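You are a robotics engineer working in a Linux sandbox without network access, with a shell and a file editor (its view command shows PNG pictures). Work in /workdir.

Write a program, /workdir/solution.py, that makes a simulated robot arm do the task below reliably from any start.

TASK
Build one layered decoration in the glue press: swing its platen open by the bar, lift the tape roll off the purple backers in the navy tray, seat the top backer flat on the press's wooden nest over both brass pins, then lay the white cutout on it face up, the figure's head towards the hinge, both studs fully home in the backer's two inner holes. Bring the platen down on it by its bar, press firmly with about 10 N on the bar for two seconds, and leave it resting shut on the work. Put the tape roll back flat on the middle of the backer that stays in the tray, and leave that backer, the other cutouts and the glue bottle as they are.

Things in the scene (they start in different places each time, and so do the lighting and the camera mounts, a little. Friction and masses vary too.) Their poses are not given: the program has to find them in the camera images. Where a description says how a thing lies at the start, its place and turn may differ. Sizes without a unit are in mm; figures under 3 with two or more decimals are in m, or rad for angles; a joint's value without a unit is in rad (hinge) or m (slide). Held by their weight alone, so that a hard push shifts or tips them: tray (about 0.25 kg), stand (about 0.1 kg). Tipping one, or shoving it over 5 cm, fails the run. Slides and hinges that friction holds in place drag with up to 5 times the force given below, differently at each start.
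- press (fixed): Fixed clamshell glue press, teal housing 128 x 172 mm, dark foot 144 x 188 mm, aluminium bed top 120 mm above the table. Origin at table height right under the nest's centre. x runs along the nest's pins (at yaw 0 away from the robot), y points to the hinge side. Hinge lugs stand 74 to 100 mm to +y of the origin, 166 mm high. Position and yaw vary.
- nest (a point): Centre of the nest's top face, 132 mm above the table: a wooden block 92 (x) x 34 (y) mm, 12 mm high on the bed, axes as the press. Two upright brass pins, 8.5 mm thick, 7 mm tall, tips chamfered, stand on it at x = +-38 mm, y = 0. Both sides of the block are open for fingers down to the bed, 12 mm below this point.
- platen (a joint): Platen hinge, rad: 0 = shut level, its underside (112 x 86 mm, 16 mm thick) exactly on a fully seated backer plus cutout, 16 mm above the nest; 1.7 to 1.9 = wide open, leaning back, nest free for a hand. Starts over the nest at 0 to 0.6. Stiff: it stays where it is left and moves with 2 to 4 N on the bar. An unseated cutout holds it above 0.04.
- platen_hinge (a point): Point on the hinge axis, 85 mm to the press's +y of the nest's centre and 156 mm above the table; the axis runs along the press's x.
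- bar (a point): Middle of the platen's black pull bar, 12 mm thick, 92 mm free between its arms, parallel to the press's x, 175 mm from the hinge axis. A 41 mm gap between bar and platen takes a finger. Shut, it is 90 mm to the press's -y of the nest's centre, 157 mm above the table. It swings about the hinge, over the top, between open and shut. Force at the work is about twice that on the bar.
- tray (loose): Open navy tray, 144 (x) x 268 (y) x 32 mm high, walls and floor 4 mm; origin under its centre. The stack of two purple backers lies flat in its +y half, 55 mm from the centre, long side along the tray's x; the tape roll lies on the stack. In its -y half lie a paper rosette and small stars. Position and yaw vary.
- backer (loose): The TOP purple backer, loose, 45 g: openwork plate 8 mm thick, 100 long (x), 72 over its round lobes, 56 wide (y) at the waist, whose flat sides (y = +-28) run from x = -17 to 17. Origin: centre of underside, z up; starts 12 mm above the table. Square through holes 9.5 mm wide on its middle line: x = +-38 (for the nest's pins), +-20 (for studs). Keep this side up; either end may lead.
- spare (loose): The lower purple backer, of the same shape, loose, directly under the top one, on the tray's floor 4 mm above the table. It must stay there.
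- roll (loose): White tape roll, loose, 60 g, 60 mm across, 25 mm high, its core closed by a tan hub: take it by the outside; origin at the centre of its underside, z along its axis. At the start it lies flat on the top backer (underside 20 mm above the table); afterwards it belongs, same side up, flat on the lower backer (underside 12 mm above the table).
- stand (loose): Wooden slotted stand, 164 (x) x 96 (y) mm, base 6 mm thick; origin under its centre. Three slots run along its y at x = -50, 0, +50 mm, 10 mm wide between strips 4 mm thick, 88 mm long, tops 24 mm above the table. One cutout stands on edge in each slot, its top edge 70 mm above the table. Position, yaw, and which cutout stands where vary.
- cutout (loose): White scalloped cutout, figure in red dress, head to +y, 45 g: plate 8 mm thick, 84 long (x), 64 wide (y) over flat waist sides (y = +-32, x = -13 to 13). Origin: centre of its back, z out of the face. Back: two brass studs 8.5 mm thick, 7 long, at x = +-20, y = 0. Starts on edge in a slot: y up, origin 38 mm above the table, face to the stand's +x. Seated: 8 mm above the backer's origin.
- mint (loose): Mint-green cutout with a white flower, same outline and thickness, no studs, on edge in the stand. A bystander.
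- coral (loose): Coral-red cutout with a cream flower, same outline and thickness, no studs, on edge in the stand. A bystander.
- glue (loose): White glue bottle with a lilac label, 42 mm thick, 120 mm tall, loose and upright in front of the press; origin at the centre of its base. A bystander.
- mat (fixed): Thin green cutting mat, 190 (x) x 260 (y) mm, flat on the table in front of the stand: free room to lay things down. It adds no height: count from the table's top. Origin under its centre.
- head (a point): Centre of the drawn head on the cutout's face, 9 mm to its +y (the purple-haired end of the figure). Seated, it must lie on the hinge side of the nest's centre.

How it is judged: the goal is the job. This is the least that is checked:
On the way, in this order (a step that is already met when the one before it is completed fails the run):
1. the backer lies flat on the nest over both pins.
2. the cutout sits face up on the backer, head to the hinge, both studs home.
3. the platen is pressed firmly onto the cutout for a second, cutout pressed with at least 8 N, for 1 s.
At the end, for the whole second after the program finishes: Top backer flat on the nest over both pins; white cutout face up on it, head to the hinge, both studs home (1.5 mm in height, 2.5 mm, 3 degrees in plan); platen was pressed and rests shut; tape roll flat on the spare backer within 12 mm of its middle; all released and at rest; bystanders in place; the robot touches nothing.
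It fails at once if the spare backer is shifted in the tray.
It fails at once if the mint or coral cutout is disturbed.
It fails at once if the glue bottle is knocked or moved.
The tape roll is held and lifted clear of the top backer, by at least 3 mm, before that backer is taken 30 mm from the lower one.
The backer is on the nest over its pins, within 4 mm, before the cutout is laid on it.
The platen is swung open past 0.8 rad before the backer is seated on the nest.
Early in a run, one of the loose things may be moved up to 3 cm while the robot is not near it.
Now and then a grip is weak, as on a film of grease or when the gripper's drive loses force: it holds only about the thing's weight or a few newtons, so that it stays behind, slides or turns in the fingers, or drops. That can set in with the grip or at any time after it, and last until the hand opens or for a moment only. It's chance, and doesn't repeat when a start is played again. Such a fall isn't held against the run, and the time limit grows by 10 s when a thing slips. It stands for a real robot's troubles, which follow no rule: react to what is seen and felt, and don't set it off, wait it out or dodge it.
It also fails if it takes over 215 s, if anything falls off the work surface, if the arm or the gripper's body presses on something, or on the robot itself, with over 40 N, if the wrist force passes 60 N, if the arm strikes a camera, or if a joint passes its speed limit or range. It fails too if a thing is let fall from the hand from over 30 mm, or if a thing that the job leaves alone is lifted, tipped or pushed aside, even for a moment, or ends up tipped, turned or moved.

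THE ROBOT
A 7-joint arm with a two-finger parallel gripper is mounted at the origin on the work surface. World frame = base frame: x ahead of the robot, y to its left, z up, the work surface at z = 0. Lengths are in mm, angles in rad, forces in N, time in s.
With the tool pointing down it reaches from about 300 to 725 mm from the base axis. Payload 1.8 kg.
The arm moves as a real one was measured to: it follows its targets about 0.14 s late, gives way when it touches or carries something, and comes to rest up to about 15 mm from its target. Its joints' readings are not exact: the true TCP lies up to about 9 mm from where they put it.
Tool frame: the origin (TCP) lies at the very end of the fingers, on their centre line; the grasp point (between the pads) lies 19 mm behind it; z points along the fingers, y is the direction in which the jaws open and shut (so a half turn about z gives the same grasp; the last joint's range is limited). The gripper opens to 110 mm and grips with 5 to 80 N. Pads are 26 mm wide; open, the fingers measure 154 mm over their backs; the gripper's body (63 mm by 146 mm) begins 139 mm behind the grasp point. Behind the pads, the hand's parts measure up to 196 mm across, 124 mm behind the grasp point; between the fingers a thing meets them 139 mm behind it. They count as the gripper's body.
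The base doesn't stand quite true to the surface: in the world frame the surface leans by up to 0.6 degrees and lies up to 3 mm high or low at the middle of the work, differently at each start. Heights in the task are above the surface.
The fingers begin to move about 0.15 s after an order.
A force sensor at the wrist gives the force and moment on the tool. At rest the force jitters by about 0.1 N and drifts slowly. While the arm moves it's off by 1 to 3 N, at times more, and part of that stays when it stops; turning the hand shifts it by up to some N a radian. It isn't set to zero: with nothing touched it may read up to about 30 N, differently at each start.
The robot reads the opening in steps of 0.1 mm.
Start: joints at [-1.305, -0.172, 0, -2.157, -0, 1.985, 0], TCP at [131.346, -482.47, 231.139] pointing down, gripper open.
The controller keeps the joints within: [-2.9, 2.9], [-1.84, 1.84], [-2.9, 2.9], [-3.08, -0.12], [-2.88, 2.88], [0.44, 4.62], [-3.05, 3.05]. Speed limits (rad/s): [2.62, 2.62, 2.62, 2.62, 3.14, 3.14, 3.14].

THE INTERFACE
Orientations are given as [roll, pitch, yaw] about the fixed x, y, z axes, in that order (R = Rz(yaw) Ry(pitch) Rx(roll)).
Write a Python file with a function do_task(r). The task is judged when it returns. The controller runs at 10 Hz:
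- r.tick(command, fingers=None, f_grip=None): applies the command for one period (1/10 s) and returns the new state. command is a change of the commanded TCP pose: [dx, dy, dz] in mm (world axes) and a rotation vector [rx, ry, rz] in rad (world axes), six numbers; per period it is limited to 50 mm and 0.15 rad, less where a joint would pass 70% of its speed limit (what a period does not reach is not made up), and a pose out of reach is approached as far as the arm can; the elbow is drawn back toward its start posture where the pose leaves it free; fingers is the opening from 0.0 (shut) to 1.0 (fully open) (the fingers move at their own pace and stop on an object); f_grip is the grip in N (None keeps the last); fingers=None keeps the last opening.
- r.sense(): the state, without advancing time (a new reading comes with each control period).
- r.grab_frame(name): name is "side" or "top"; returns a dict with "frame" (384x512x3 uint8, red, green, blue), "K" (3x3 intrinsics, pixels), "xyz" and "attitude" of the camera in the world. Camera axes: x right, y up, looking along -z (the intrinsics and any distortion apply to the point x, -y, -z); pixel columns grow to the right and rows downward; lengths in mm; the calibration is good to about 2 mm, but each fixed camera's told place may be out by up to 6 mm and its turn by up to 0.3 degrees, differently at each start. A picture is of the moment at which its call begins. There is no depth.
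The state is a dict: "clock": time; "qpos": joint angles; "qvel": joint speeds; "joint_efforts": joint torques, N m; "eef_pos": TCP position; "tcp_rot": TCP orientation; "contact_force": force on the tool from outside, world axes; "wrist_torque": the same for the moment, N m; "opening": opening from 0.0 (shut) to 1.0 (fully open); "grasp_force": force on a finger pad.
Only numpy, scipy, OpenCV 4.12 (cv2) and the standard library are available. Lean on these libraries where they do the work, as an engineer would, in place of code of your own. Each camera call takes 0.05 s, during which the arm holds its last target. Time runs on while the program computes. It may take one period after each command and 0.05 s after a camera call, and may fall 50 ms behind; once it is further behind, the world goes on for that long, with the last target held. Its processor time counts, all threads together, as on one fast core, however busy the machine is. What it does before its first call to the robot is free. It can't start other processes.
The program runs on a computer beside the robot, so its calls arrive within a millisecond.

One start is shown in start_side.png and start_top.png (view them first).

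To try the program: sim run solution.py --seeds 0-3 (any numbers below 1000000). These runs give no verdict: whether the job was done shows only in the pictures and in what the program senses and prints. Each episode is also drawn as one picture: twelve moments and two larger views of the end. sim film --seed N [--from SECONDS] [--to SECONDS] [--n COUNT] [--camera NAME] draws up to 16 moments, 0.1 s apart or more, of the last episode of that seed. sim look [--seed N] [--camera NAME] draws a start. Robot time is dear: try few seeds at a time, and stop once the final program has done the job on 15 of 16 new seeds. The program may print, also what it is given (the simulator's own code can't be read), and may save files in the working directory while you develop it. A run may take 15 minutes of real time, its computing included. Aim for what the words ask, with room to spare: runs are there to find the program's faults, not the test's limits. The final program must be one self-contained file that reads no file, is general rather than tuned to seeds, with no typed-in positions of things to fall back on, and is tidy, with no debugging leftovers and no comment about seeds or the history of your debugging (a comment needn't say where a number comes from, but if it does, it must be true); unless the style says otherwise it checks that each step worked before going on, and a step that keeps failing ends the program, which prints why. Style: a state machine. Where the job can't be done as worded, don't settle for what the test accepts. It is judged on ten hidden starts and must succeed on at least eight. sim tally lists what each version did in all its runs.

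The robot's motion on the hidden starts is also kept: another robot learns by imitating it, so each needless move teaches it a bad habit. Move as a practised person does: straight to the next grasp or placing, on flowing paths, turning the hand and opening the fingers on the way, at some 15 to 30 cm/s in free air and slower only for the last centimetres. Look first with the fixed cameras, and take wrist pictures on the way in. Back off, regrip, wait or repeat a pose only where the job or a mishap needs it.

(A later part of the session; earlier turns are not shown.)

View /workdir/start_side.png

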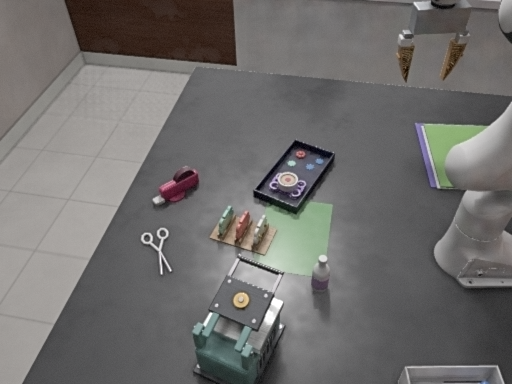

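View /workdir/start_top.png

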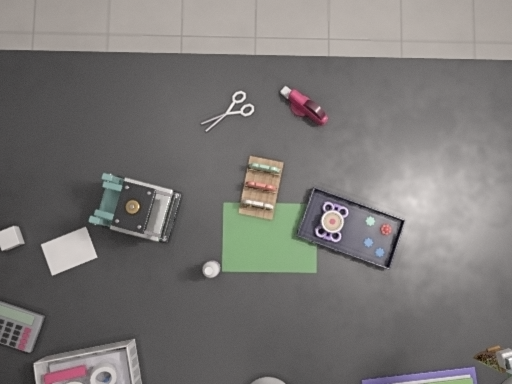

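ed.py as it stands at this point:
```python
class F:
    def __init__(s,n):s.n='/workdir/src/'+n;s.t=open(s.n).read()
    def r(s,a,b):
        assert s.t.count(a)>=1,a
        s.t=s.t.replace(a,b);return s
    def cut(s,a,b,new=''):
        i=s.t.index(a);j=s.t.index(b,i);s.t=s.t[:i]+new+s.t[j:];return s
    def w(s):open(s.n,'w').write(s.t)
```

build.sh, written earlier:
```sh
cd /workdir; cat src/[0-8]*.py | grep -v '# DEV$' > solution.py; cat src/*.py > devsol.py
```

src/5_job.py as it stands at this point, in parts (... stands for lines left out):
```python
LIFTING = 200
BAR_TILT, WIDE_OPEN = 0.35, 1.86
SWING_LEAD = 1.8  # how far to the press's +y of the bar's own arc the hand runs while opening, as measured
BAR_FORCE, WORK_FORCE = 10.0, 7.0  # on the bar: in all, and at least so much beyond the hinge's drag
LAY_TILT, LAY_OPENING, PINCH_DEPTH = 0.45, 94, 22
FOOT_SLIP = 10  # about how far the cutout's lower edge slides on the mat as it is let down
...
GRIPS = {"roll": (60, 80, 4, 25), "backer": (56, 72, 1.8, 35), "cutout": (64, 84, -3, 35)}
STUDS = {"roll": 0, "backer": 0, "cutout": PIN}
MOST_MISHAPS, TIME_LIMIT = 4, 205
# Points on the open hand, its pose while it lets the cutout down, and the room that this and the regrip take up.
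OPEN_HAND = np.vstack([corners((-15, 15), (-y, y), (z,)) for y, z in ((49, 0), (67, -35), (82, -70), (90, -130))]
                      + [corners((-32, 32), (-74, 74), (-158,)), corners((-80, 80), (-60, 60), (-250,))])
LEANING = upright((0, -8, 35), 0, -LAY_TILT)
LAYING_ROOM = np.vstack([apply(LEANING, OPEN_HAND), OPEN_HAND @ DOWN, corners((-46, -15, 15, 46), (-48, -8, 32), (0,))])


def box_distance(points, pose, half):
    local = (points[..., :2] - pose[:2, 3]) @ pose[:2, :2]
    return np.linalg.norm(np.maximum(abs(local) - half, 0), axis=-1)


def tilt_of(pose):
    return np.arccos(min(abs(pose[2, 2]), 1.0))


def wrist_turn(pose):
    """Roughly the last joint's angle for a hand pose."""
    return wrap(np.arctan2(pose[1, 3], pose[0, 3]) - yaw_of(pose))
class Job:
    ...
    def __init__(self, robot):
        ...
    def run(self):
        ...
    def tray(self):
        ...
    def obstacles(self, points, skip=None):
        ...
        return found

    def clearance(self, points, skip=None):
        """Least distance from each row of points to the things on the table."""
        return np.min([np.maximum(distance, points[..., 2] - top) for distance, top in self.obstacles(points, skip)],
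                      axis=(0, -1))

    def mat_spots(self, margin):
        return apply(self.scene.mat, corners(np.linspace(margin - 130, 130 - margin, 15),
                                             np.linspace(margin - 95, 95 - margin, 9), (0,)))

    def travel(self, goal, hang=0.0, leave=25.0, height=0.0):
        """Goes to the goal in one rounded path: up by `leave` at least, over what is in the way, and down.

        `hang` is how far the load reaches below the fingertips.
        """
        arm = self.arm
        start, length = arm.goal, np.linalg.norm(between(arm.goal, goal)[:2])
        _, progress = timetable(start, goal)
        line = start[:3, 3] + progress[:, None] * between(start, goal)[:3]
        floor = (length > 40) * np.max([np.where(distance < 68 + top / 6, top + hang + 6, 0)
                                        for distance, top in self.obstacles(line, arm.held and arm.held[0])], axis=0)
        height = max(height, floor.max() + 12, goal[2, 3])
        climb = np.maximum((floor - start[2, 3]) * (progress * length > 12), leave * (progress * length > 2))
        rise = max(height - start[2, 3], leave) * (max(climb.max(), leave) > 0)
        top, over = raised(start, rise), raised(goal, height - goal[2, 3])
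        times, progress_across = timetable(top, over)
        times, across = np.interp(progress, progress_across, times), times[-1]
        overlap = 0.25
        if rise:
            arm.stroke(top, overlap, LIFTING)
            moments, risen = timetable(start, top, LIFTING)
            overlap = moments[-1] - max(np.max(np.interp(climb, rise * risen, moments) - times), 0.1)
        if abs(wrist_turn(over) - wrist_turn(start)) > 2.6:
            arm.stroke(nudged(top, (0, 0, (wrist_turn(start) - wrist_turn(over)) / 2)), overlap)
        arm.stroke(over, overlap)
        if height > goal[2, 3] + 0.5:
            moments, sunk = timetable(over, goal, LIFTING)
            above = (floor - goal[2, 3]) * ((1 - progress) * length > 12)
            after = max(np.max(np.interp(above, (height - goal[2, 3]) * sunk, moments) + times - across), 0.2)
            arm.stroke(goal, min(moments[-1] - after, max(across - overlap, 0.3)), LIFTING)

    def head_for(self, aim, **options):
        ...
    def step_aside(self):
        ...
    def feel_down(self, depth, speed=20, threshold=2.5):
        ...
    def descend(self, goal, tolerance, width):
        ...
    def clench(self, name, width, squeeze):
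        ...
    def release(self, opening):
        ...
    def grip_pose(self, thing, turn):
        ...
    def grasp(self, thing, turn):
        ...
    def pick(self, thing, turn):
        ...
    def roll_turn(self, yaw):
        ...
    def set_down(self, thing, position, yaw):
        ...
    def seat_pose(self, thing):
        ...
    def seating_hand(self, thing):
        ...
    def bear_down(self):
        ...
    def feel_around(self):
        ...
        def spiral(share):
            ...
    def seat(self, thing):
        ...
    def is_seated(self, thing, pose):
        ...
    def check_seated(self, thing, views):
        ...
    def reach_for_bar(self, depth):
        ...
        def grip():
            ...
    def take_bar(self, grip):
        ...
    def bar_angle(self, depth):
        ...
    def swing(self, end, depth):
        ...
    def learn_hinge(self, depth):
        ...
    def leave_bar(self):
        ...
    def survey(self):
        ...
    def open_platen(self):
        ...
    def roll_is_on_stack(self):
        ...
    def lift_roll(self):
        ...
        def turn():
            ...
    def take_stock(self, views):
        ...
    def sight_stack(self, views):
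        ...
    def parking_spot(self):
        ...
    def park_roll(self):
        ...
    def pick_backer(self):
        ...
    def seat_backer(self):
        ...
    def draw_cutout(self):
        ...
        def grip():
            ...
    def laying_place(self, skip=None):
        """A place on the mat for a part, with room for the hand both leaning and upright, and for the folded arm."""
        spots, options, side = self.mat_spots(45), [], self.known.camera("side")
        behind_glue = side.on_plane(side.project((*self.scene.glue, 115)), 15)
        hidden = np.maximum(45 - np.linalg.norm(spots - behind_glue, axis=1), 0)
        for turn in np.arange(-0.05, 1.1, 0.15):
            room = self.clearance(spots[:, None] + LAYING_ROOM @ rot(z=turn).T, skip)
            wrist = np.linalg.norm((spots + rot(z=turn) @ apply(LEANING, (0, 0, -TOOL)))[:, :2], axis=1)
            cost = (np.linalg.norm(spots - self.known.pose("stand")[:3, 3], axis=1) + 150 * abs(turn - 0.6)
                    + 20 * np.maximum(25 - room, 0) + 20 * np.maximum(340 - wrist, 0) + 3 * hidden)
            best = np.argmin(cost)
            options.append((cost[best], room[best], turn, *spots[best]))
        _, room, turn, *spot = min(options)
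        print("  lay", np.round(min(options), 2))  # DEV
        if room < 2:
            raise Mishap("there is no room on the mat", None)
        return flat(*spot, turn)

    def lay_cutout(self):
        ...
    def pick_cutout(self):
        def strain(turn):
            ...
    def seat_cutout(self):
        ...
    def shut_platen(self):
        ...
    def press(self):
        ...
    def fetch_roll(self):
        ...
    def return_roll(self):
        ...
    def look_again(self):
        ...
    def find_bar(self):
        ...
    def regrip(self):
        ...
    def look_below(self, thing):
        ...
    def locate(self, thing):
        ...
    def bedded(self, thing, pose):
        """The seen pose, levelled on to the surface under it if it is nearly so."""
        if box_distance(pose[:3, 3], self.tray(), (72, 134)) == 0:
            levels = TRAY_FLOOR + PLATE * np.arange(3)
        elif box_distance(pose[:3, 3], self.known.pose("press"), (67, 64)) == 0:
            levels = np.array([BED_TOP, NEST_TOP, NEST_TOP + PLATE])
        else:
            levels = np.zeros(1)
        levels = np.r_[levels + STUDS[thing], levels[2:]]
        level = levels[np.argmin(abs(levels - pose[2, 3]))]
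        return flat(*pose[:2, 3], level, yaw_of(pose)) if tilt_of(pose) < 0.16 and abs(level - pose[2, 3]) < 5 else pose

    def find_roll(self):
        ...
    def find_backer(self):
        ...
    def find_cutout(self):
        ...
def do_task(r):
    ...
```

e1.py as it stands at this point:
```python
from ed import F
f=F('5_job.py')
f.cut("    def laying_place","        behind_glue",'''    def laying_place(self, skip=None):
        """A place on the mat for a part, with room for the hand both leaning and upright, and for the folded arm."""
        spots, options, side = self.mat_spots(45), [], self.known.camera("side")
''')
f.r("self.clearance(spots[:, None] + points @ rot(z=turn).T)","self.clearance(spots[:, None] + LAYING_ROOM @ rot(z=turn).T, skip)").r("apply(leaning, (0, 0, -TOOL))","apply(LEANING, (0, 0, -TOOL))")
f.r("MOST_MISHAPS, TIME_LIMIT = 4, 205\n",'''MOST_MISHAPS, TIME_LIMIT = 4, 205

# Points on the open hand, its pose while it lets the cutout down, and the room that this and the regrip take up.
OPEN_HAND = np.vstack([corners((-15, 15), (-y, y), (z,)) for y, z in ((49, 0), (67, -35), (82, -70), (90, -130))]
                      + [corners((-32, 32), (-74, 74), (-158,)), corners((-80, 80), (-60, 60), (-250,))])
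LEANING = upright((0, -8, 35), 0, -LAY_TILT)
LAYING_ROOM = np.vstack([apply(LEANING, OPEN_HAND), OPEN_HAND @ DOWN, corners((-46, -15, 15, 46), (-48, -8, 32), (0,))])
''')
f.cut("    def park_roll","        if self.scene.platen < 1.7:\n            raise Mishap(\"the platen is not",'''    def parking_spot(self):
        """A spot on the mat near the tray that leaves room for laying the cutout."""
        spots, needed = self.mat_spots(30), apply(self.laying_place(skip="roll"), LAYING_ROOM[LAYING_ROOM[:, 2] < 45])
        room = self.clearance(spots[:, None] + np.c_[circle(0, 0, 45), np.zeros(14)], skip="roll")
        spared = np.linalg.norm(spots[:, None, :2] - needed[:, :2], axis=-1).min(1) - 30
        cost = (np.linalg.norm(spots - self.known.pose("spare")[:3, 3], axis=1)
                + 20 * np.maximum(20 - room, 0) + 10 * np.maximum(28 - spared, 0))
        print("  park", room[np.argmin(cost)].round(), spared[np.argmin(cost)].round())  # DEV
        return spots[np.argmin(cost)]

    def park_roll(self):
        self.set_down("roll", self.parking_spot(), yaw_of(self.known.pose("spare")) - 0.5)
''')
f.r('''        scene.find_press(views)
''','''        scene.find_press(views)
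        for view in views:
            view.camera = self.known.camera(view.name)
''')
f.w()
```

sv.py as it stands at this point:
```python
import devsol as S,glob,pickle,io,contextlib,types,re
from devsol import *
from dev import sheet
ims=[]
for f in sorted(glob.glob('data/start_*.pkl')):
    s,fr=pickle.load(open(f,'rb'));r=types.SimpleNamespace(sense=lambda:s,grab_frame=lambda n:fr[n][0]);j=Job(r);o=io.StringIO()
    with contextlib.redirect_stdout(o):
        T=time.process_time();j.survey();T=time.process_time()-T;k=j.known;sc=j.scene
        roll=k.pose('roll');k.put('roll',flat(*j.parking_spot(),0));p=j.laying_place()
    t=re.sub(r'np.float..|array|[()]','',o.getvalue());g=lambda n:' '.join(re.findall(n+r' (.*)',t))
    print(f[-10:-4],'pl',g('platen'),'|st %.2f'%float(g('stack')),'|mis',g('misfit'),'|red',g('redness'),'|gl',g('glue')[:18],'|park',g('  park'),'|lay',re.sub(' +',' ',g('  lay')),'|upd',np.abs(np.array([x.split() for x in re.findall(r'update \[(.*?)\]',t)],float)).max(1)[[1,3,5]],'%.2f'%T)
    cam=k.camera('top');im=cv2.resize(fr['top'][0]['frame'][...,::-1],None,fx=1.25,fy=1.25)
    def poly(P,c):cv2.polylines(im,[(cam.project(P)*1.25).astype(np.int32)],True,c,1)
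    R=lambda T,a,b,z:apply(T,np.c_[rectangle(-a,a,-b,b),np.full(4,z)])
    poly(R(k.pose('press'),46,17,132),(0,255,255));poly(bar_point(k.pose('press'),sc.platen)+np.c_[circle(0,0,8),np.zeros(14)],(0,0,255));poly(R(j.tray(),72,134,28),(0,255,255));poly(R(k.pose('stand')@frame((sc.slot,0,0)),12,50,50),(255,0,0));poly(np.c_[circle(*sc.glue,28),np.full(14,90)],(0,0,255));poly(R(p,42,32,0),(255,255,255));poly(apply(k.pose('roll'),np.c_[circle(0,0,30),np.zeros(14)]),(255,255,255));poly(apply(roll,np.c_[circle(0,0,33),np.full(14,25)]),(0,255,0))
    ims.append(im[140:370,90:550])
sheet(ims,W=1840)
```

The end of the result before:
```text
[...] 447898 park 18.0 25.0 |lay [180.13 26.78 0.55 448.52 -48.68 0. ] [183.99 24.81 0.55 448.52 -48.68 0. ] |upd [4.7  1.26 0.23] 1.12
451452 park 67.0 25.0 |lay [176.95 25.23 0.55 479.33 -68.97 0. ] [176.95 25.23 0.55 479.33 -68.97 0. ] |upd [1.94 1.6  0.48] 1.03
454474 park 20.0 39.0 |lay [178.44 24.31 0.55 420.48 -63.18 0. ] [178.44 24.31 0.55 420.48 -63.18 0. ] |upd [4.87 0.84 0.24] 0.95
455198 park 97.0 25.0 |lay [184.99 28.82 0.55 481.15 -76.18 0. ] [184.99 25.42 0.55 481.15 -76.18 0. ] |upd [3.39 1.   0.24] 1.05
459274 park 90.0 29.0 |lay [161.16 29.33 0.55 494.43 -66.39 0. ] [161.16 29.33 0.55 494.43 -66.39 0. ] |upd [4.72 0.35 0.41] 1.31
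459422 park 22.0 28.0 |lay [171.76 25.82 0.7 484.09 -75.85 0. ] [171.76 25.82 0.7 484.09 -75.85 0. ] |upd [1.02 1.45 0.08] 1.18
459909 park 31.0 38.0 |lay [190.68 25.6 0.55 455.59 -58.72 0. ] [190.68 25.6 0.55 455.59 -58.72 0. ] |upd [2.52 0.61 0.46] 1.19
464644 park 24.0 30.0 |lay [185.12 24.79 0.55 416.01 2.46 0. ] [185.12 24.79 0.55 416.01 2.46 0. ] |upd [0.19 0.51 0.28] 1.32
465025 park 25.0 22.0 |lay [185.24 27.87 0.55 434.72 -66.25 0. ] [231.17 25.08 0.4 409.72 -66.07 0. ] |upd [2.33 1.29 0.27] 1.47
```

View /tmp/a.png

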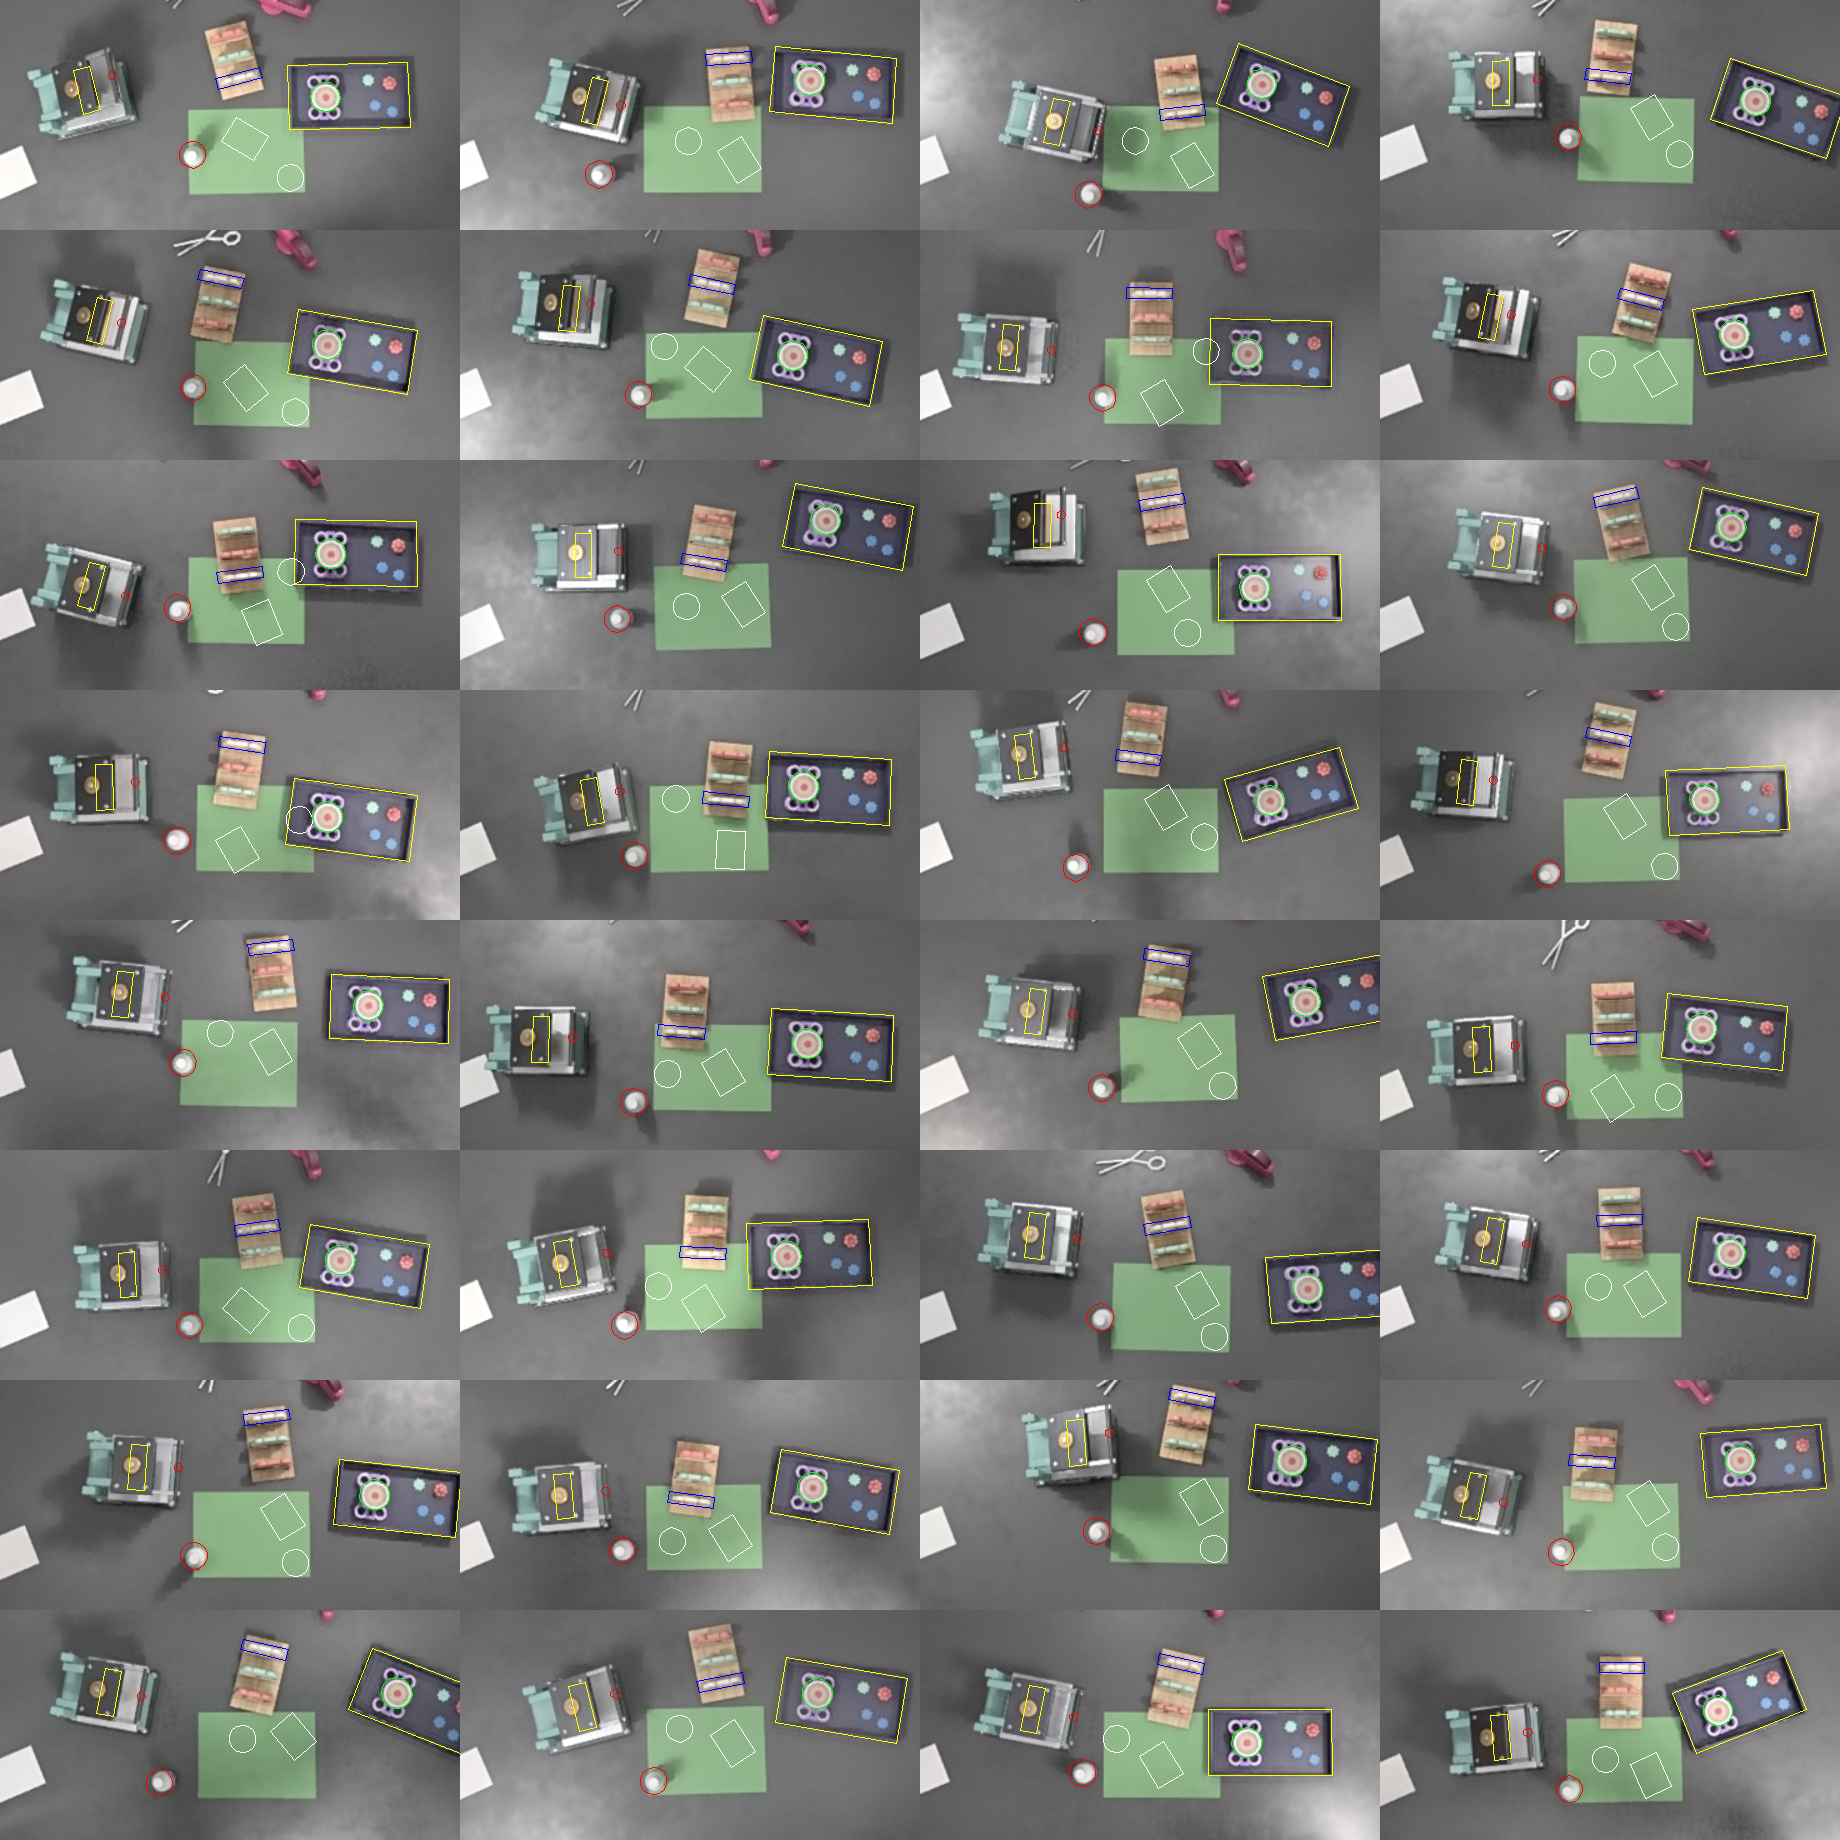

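```bash
cd /workdir && cat > e1.py <<'E'
from ed import F
f=F('5_job.py')
f.cut("def box_distance","def tilt_of",'''def box_distance(points, pose, half):
    """Plan distance to a rectangle, negative inside it."""
    beyond = abs((points[..., :2] - pose[:2, 3]) @ pose[:2, :2]) - half
    return np.linalg.norm(np.maximum(beyond, 0), axis=-1) + np.minimum(beyond.max(-1), 0)


''').r("(72, 134)) == 0","(72, 134)) < 0").r("(67, 64)) == 0","(67, 64)) < 0")
f.cut("    def parking_spot","        if self.scene.platen < 1.7:\n            raise Mishap(\"the platen is not",'''    def parking_spot(self, yaw):
        """A spot on the mat near the tray, with room for the hand at `yaw`, that leaves room for laying the cutout."""
        spots, needed = self.mat_spots(5), apply(self.laying_place(skip="roll"), LAYING_ROOM[LAYING_ROOM[:, 2] < 45])
        points = np.vstack([np.c_[circle(0, 0, 36), np.zeros(14)], apply(upright((0, 0, 4), yaw), OPEN_HAND)])
        room = self.clearance(spots[:, None] + points, skip="roll")
        spared = np.linalg.norm(spots[:, None, :2] - needed[:, :2], axis=-1).min(1) - 30
        overhang = np.maximum(box_distance(spots, self.scene.mat, (100, 65)), 0)
        cost = (np.linalg.norm(spots - self.known.pose("spare")[:3, 3], axis=1) + 3 * overhang
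                + 30 * np.maximum(22 - room, 0) + 8 * np.maximum(25 - spared, 0))
        print("  park", room[np.argmin(cost)].round(), spared[np.argmin(cost)].round())  # DEV
        return spots[np.argmin(cost)]

    def park_roll(self):
        yaw = yaw_of(self.known.pose("spare")) - 0.5
        self.set_down("roll", self.parking_spot(yaw), yaw)
''')
f.r('''cost = (np.linalg.norm(spots - self.known.pose("stand")[:3, 3], axis=1) + 150 * abs(turn - 0.6)''','''cost = (detour + 150 * abs(turn - 0.6)''')
f.r('''        for turn in np.arange(-0.05''','''        detour = sum(np.linalg.norm(spots - self.known.pose(thing)[:3, 3], axis=1) for thing in ("stand", "press")) / 2
        for turn in np.arange(-0.05''')
f.w()
E
python3 e1.py; sh build.sh; sed -i "s/j.parking_spot()/j.parking_spot(yaw_of(k.pose('spare'))-.5)/" sv.py; python3 sv.py | sed 's/ pl .*|park/ park/; s/|upd.*//'
```

View /tmp/a.png

```text
129902 park 68.0 21.0 |lay [300.38 25.08 0.55 429.66 -4.4 0. ] [307.88 27.21 0.7 429.66 -4.4 0. ] 
615040 park 33.0 44.0 |lay [201.82 25.08 0.7 445.75 51.8 0. ] [201.82 25.08 0.7 445.75 51.8 0. ] 
326273 park 37.0 10.0 |lay [226.83 25.08 0.55 402.17 -20.99 0. ] [358.38 18.18 0.55 402.15 -8.85 0. ] 
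878145 park 48.0 30.0 |lay [246.81 25.08 0.7 471.49 -1.43 0. ] [246.81 25.08 0.7 471.49 -1.43 0. ] 
845145 park 33.0 31.0 |lay [284.28 25.99 0.55 417.56 14.57 0. ] [284.28 25.99 0.55 417.56 14.57 0. ] 
397920 park 32.0 51.0 |lay [279.02 25.08 0.7 419.44 14.43 0. ] [279.02 25.08 0.7 419.44 14.43 0. ] 
702212 park 40.0 30.0 |lay [267.27 26.95 0.55 396.02 10.97 0. ] [267.27 26.95 0.55 396.02 10.97 0. ] 
251046 park 44.0 25.0 |lay [259.12 25.08 0.7 434.51 23.47 0. ] [259.12 25.08 0.7 434.51 23.47 0. ] 
421146 park 48.0 -7.0 |lay [291.13 30.31 0.4 394.47 -34.78 0. ] [518.98 12.72 0.25 394.42 38.07 0. ] 
424166 park 27.0 85.0 |lay [214.39 25.08 0.55 422.43 71.6 0. ] [214.39 25.08 0.55 422.43 71.6 0. ] 
427082 park 23.0 32.0 |lay [245.5 28.52 0.55 492.33 10.18 0. ] [245.5 28.52 0.55 492.33 10.18 0. ] 
427473 park 25.0 42.0 |lay [239.45 24.82 0.7 443.98 19.18 0. ] [239.45 24.82 0.7 443.98 19.18 0. ] 
Traceback (most recent call last):
  File "/workdir/sv.py", line 9, in <module>
    roll=k.pose('roll');k.put('roll',flat(*j.parking_spot(yaw_of(k.pose('spare'))-.5),0));p=j.laying_place()
                                                                                            ~~~~~~~~~~~~~~^^
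  File "/workdir/devsol.py", line 1643, in laying_place
    raise Mishap("there is no room on the mat", None)
devsol.Mishap: there is no room on the mat
```

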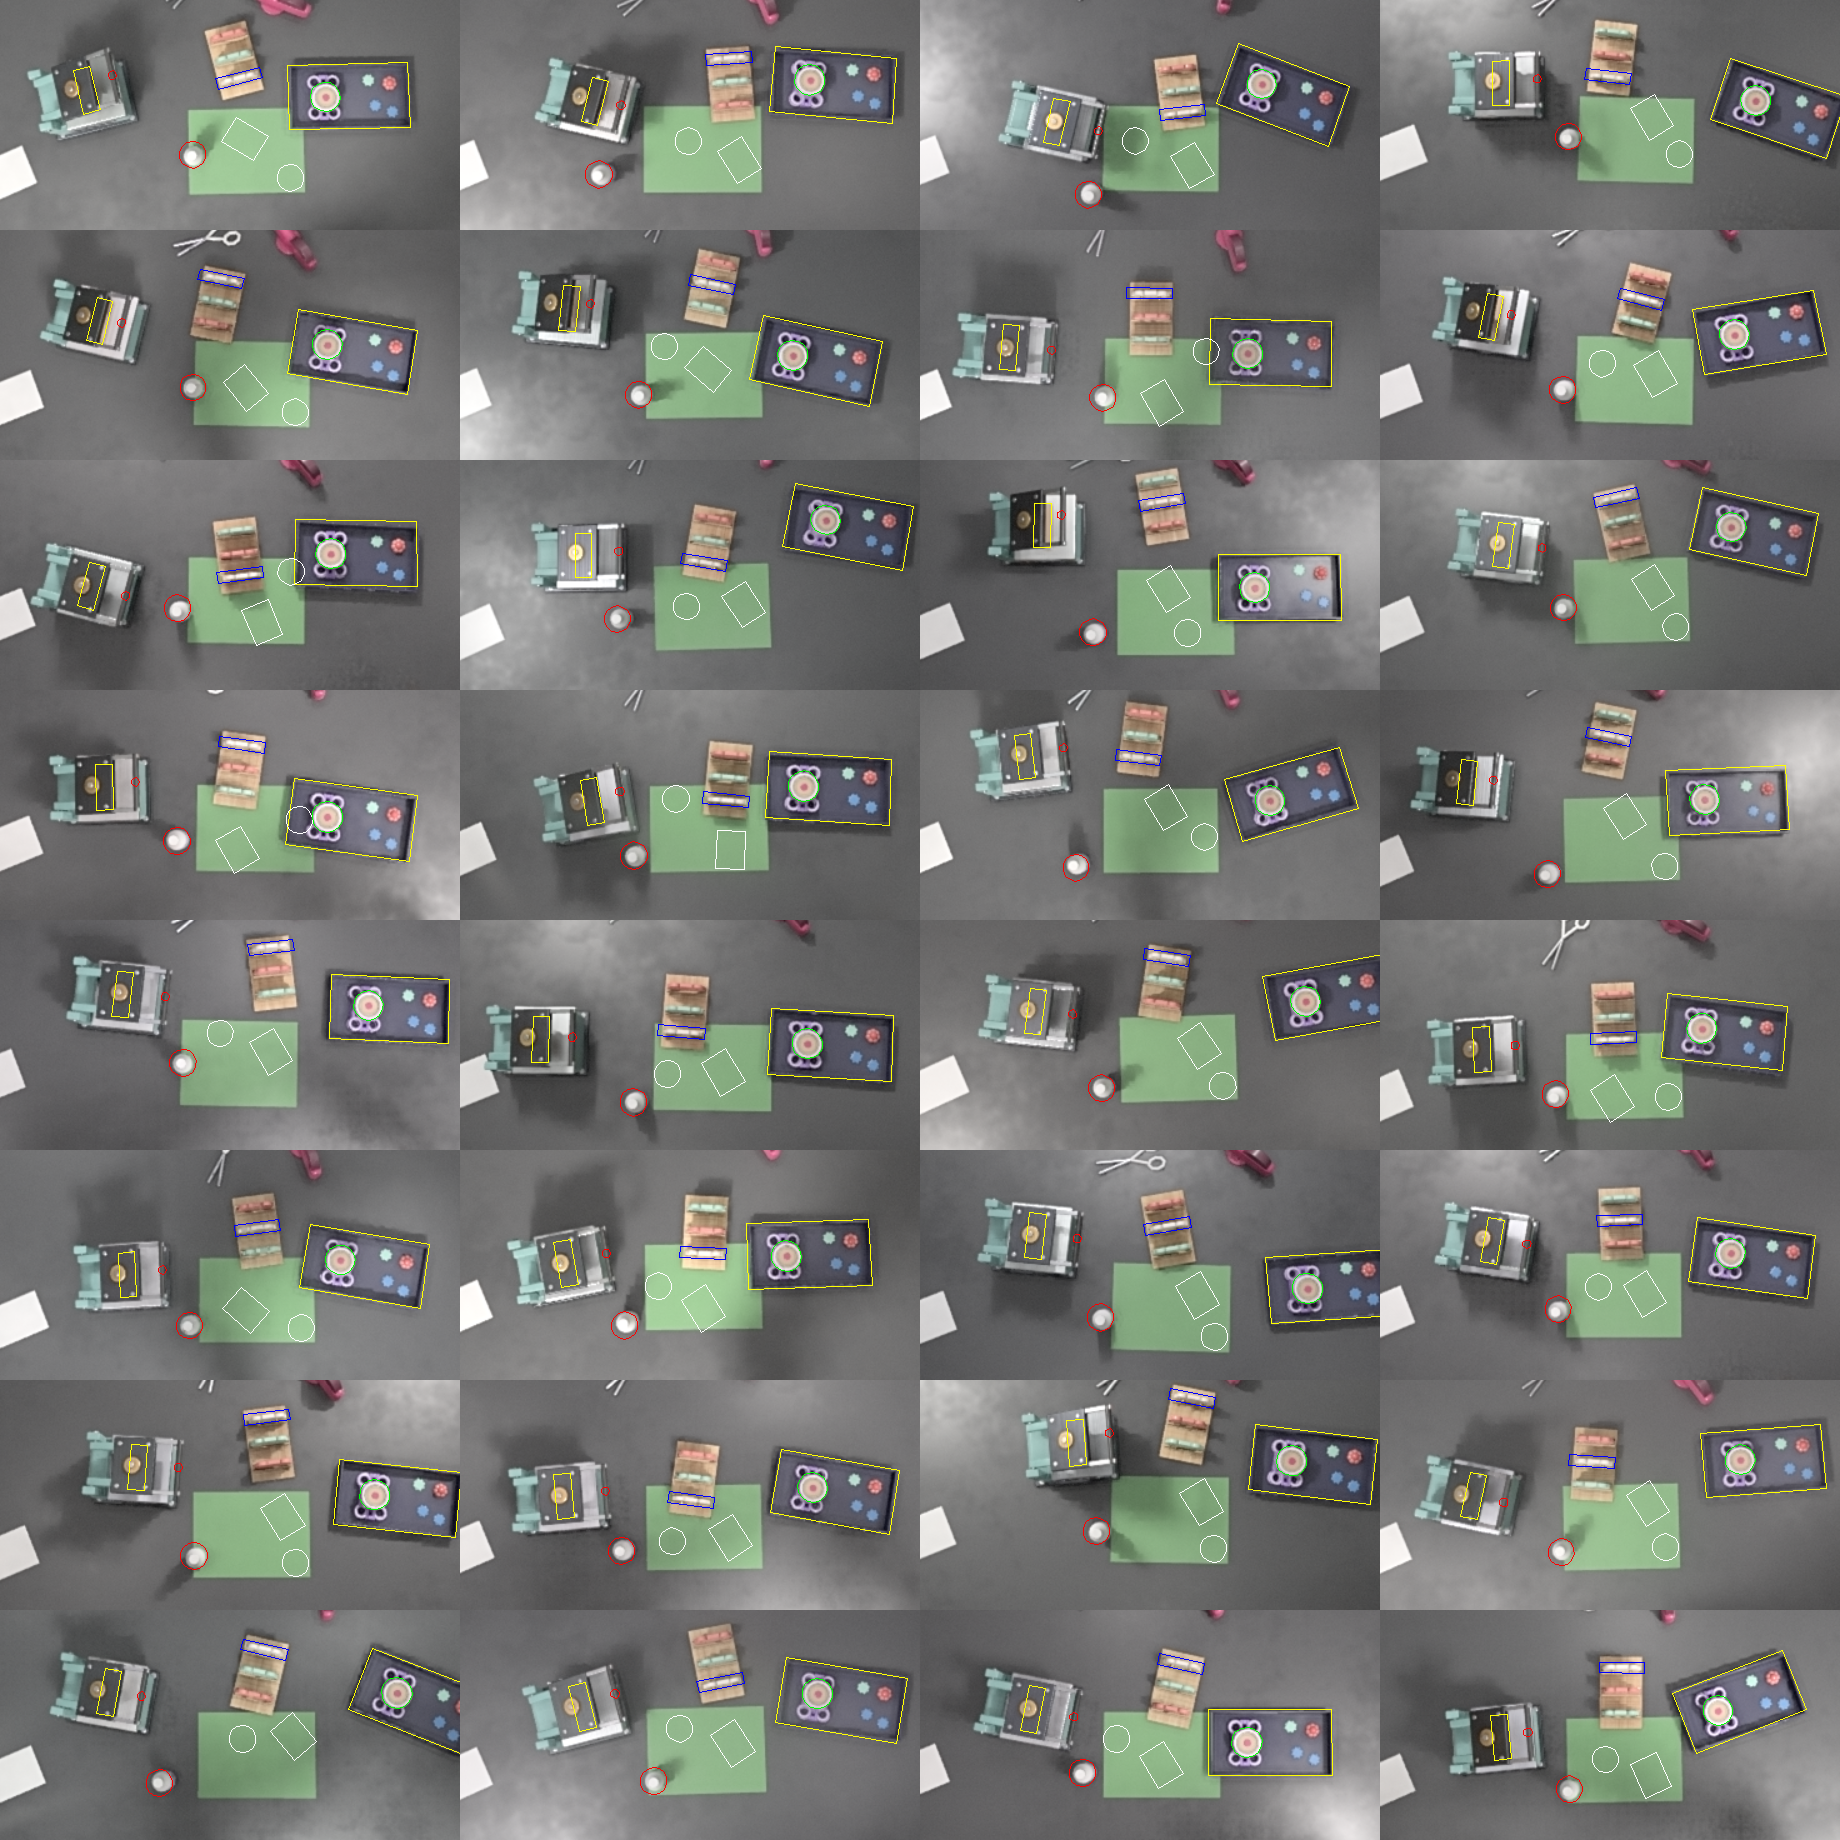

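```bash
cd /workdir && cat > e1.py <<'E'
from ed import F
f=F('5_job.py')
f.cut("    def mat_spots","    def travel",'''    def mat_spots(self, margin):
        """A grid of spots up to `margin` from the mat's edges, none too near the robot."""
        spots = apply(self.scene.mat, corners(np.arange(margin - 130, 131 - margin, 12),
                                              np.arange(margin - 95, 96 - margin, 12), (0,)))
        return spots[np.linalg.norm(spots, axis=1) > 345]

''')
f.r("self.mat_spots(5)","self.mat_spots(-50)").r("A spot on the mat near the tray, with room for the hand at `yaw`, that leaves room for laying the cutout.","A spot near the tray, on the mat or just beside it, that leaves room for laying the cutout.").r("3 * overhang","2 * overhang").r("8 * np.maximum(25 - spared","15 * np.maximum(25 - spared")
f.w()
E
python3 e1.py; sh build.sh; python3 sv.py | sed 's/ pl .*|park/ park/; s/|upd.*//'
```

View /tmp/a.png

```text
129902 park 31.0 27.0 |lay [300.8 25.08 0.55 428.16 -3.26 0. ] [300.8 25.08 0.55 428.16 -3.26 0. ] 
615040 park 22.0 47.0 |lay [200.74 25.08 0.7 447.73 50.22 0. ] [200.74 25.08 0.7 447.73 50.22 0. ] 
326273 park 22.0 26.0 |lay [226.29 25.08 0.55 402.17 -19.71 0. ] [226.29 25.08 0.55 402.17 -19.71 0. ] 
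878145 park 48.0 31.0 |lay [246.86 25.08 0.7 472.49 -2.44 0. ] [246.86 25.08 0.7 472.49 -2.44 0. ] 
845145 park 26.0 30.0 |lay [284.45 27.05 0.55 416.56 15.42 0. ] [284.45 27.05 0.55 416.56 15.42 0. ] 
397920 park 21.0 27.0 |lay [275.41 24.97 0.7 430.45 3.3 0. ] [275.41 24.97 0.7 430.45 3.3 0. ] 
702212 park 23.0 27.0 |lay [268.97 27.17 0.55 396. 11.83 0. ] [268.97 26.79 0.55 396. 11.83 0. ] 
251046 park 33.0 27.0 |lay [261.6 24.81 0.7 437.01 22.17 0. ] [261.6 24.81 0.7 437.01 22.17 0. ] 
421146 park 31.0 25.0 |lay [290.18 29.14 0.4 394.47 -33.35 0. ] [298.08 24.61 0.4 394.47 -33.35 0. ] 
424166 park 26.0 123.0 |lay [215.11 25.08 0.55 421.43 71.74 0. ] [215.11 25.08 0.55 421.43 71.74 0. ] 
427082 park 25.0 32.0 |lay [247.98 25.22 0.55 488.32 10.99 0. ] [247.98 25.22 0.55 488.32 10.99 0. ] 
427473 park 30.0 29.0 |lay [240.72 25.08 0.7 445.67 5.85 0. ] [240.72 25.08 0.7 445.67 5.85 0. ] 
427586 park 26.0 51.0 |lay [238.58 30.12 0.55 396.05 50.06 0. ] [238.58 30.12 0.55 396.05 50.06 0. ] 
431188 park 22.0 47.0 |lay [337.44 19.41 0.7 400.43 46.67 0. ] [337.44 19.41 0.7 400.43 46.67 0. ] 
432621 park 23.0 61.0 |lay [231.04 25.08 0.4 485.08 81.3 0. ] [231.04 25.08 0.4 485.08 81.3 0. ] 
434370 park 24.0 105.0 |lay [248.46 25.08 0.4 497.58 72.02 0. ] [248.46 25.08 0.4 497.58 72.02 0. ] 
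434913 park 88.0 27.0 |lay [253.18 25.08 0.7 464.81 -26.14 0. ] [253.18 25.08 0.7 464.81 -26.14 0. ] 
436931 park 27.0 25.0 |lay [274.69 25.08 0.55 421.29 -8. 0. ] [277.05 27.9 0.55 433.42 -19.87 0. ] 
437353 park 24.0 28.0 |lay [253.42 28.41 0.55 447.62 -13.17 0. ] [253.42 27.84 0.55 447.62 -13.17 0. ] 
438332 park 29.0 25.0 |lay [238.72 25.08 0.55 397.66 22.59 0. ] [238.72 25.08 0.55 397.66 22.59 0. ] 
439077 park 35.0 27.0 |lay [245.45 25.08 0.7 416.03 10.49 0. ] [245.45 25.08 0.7 416.03 10.49 0. ] 
439643 park 29.0 28.0 |lay [343.39 21.09 0.4 397.21 -2.82 0. ] [343.39 21.09 0.4 397.21 -2.82 0. ] 
441605 park 23.0 30.0 |lay [256.49 25.08 0.7 439.01 10.29 0. ] [256.49 25.08 0.7 439.01 10.29 0. ] 
447898 park 23.0 25.0 |lay [247.25 25.08 0.7 434.39 12.86 0. ] [247.25 25.06 0.7 434.39 12.86 0. ] 
451452 park 66.0 27.0 |lay [247.65 24.97 0.55 468.05 -45.01 0. ] [247.65 24.97 0.55 468.05 -45.01 0. ] 
454474 park 30.0 25.0 |lay [271.53 31.19 0.55 411.47 -63.39 0. ] [271.53 25.11 0.55 411.47 -63.39 0. ] 
455198 park 74.0 26.0 |lay [218.83 25.08 0.7 481.96 -16.32 0. ] [218.83 25.08 0.7 481.96 -16.32 0. ] 
459274 park 73.0 25.0 |lay [265.86 29.62 0.55 494.42 -66.67 0. ] [265.86 25.18 0.55 494.42 -66.67 0. ] 
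459422 park 25.0 38.0 |lay [247.38 25.08 0.55 443.63 33.8 0. ] [247.38 25.08 0.55 443.63 33.8 0. ] 
459909 park 79.0 27.0 |lay [248.05 24.76 0.55 469.13 -47.04 0. ] [248.05 24.76 0.55 469.13 -47.04 0. ] 
464644 park 25.0 27.0 |lay [233.08 25.08 0.7 414.76 39.45 0. ] [233.08 25.08 0.7 414.76 39.45 0. ] 
465025 park 70.0 25.0 |lay [255.51 25.08 0.55 425.3 -54.47 0. ] [255.51 25.08 0.55 425.3 -54.47 0. ]
```

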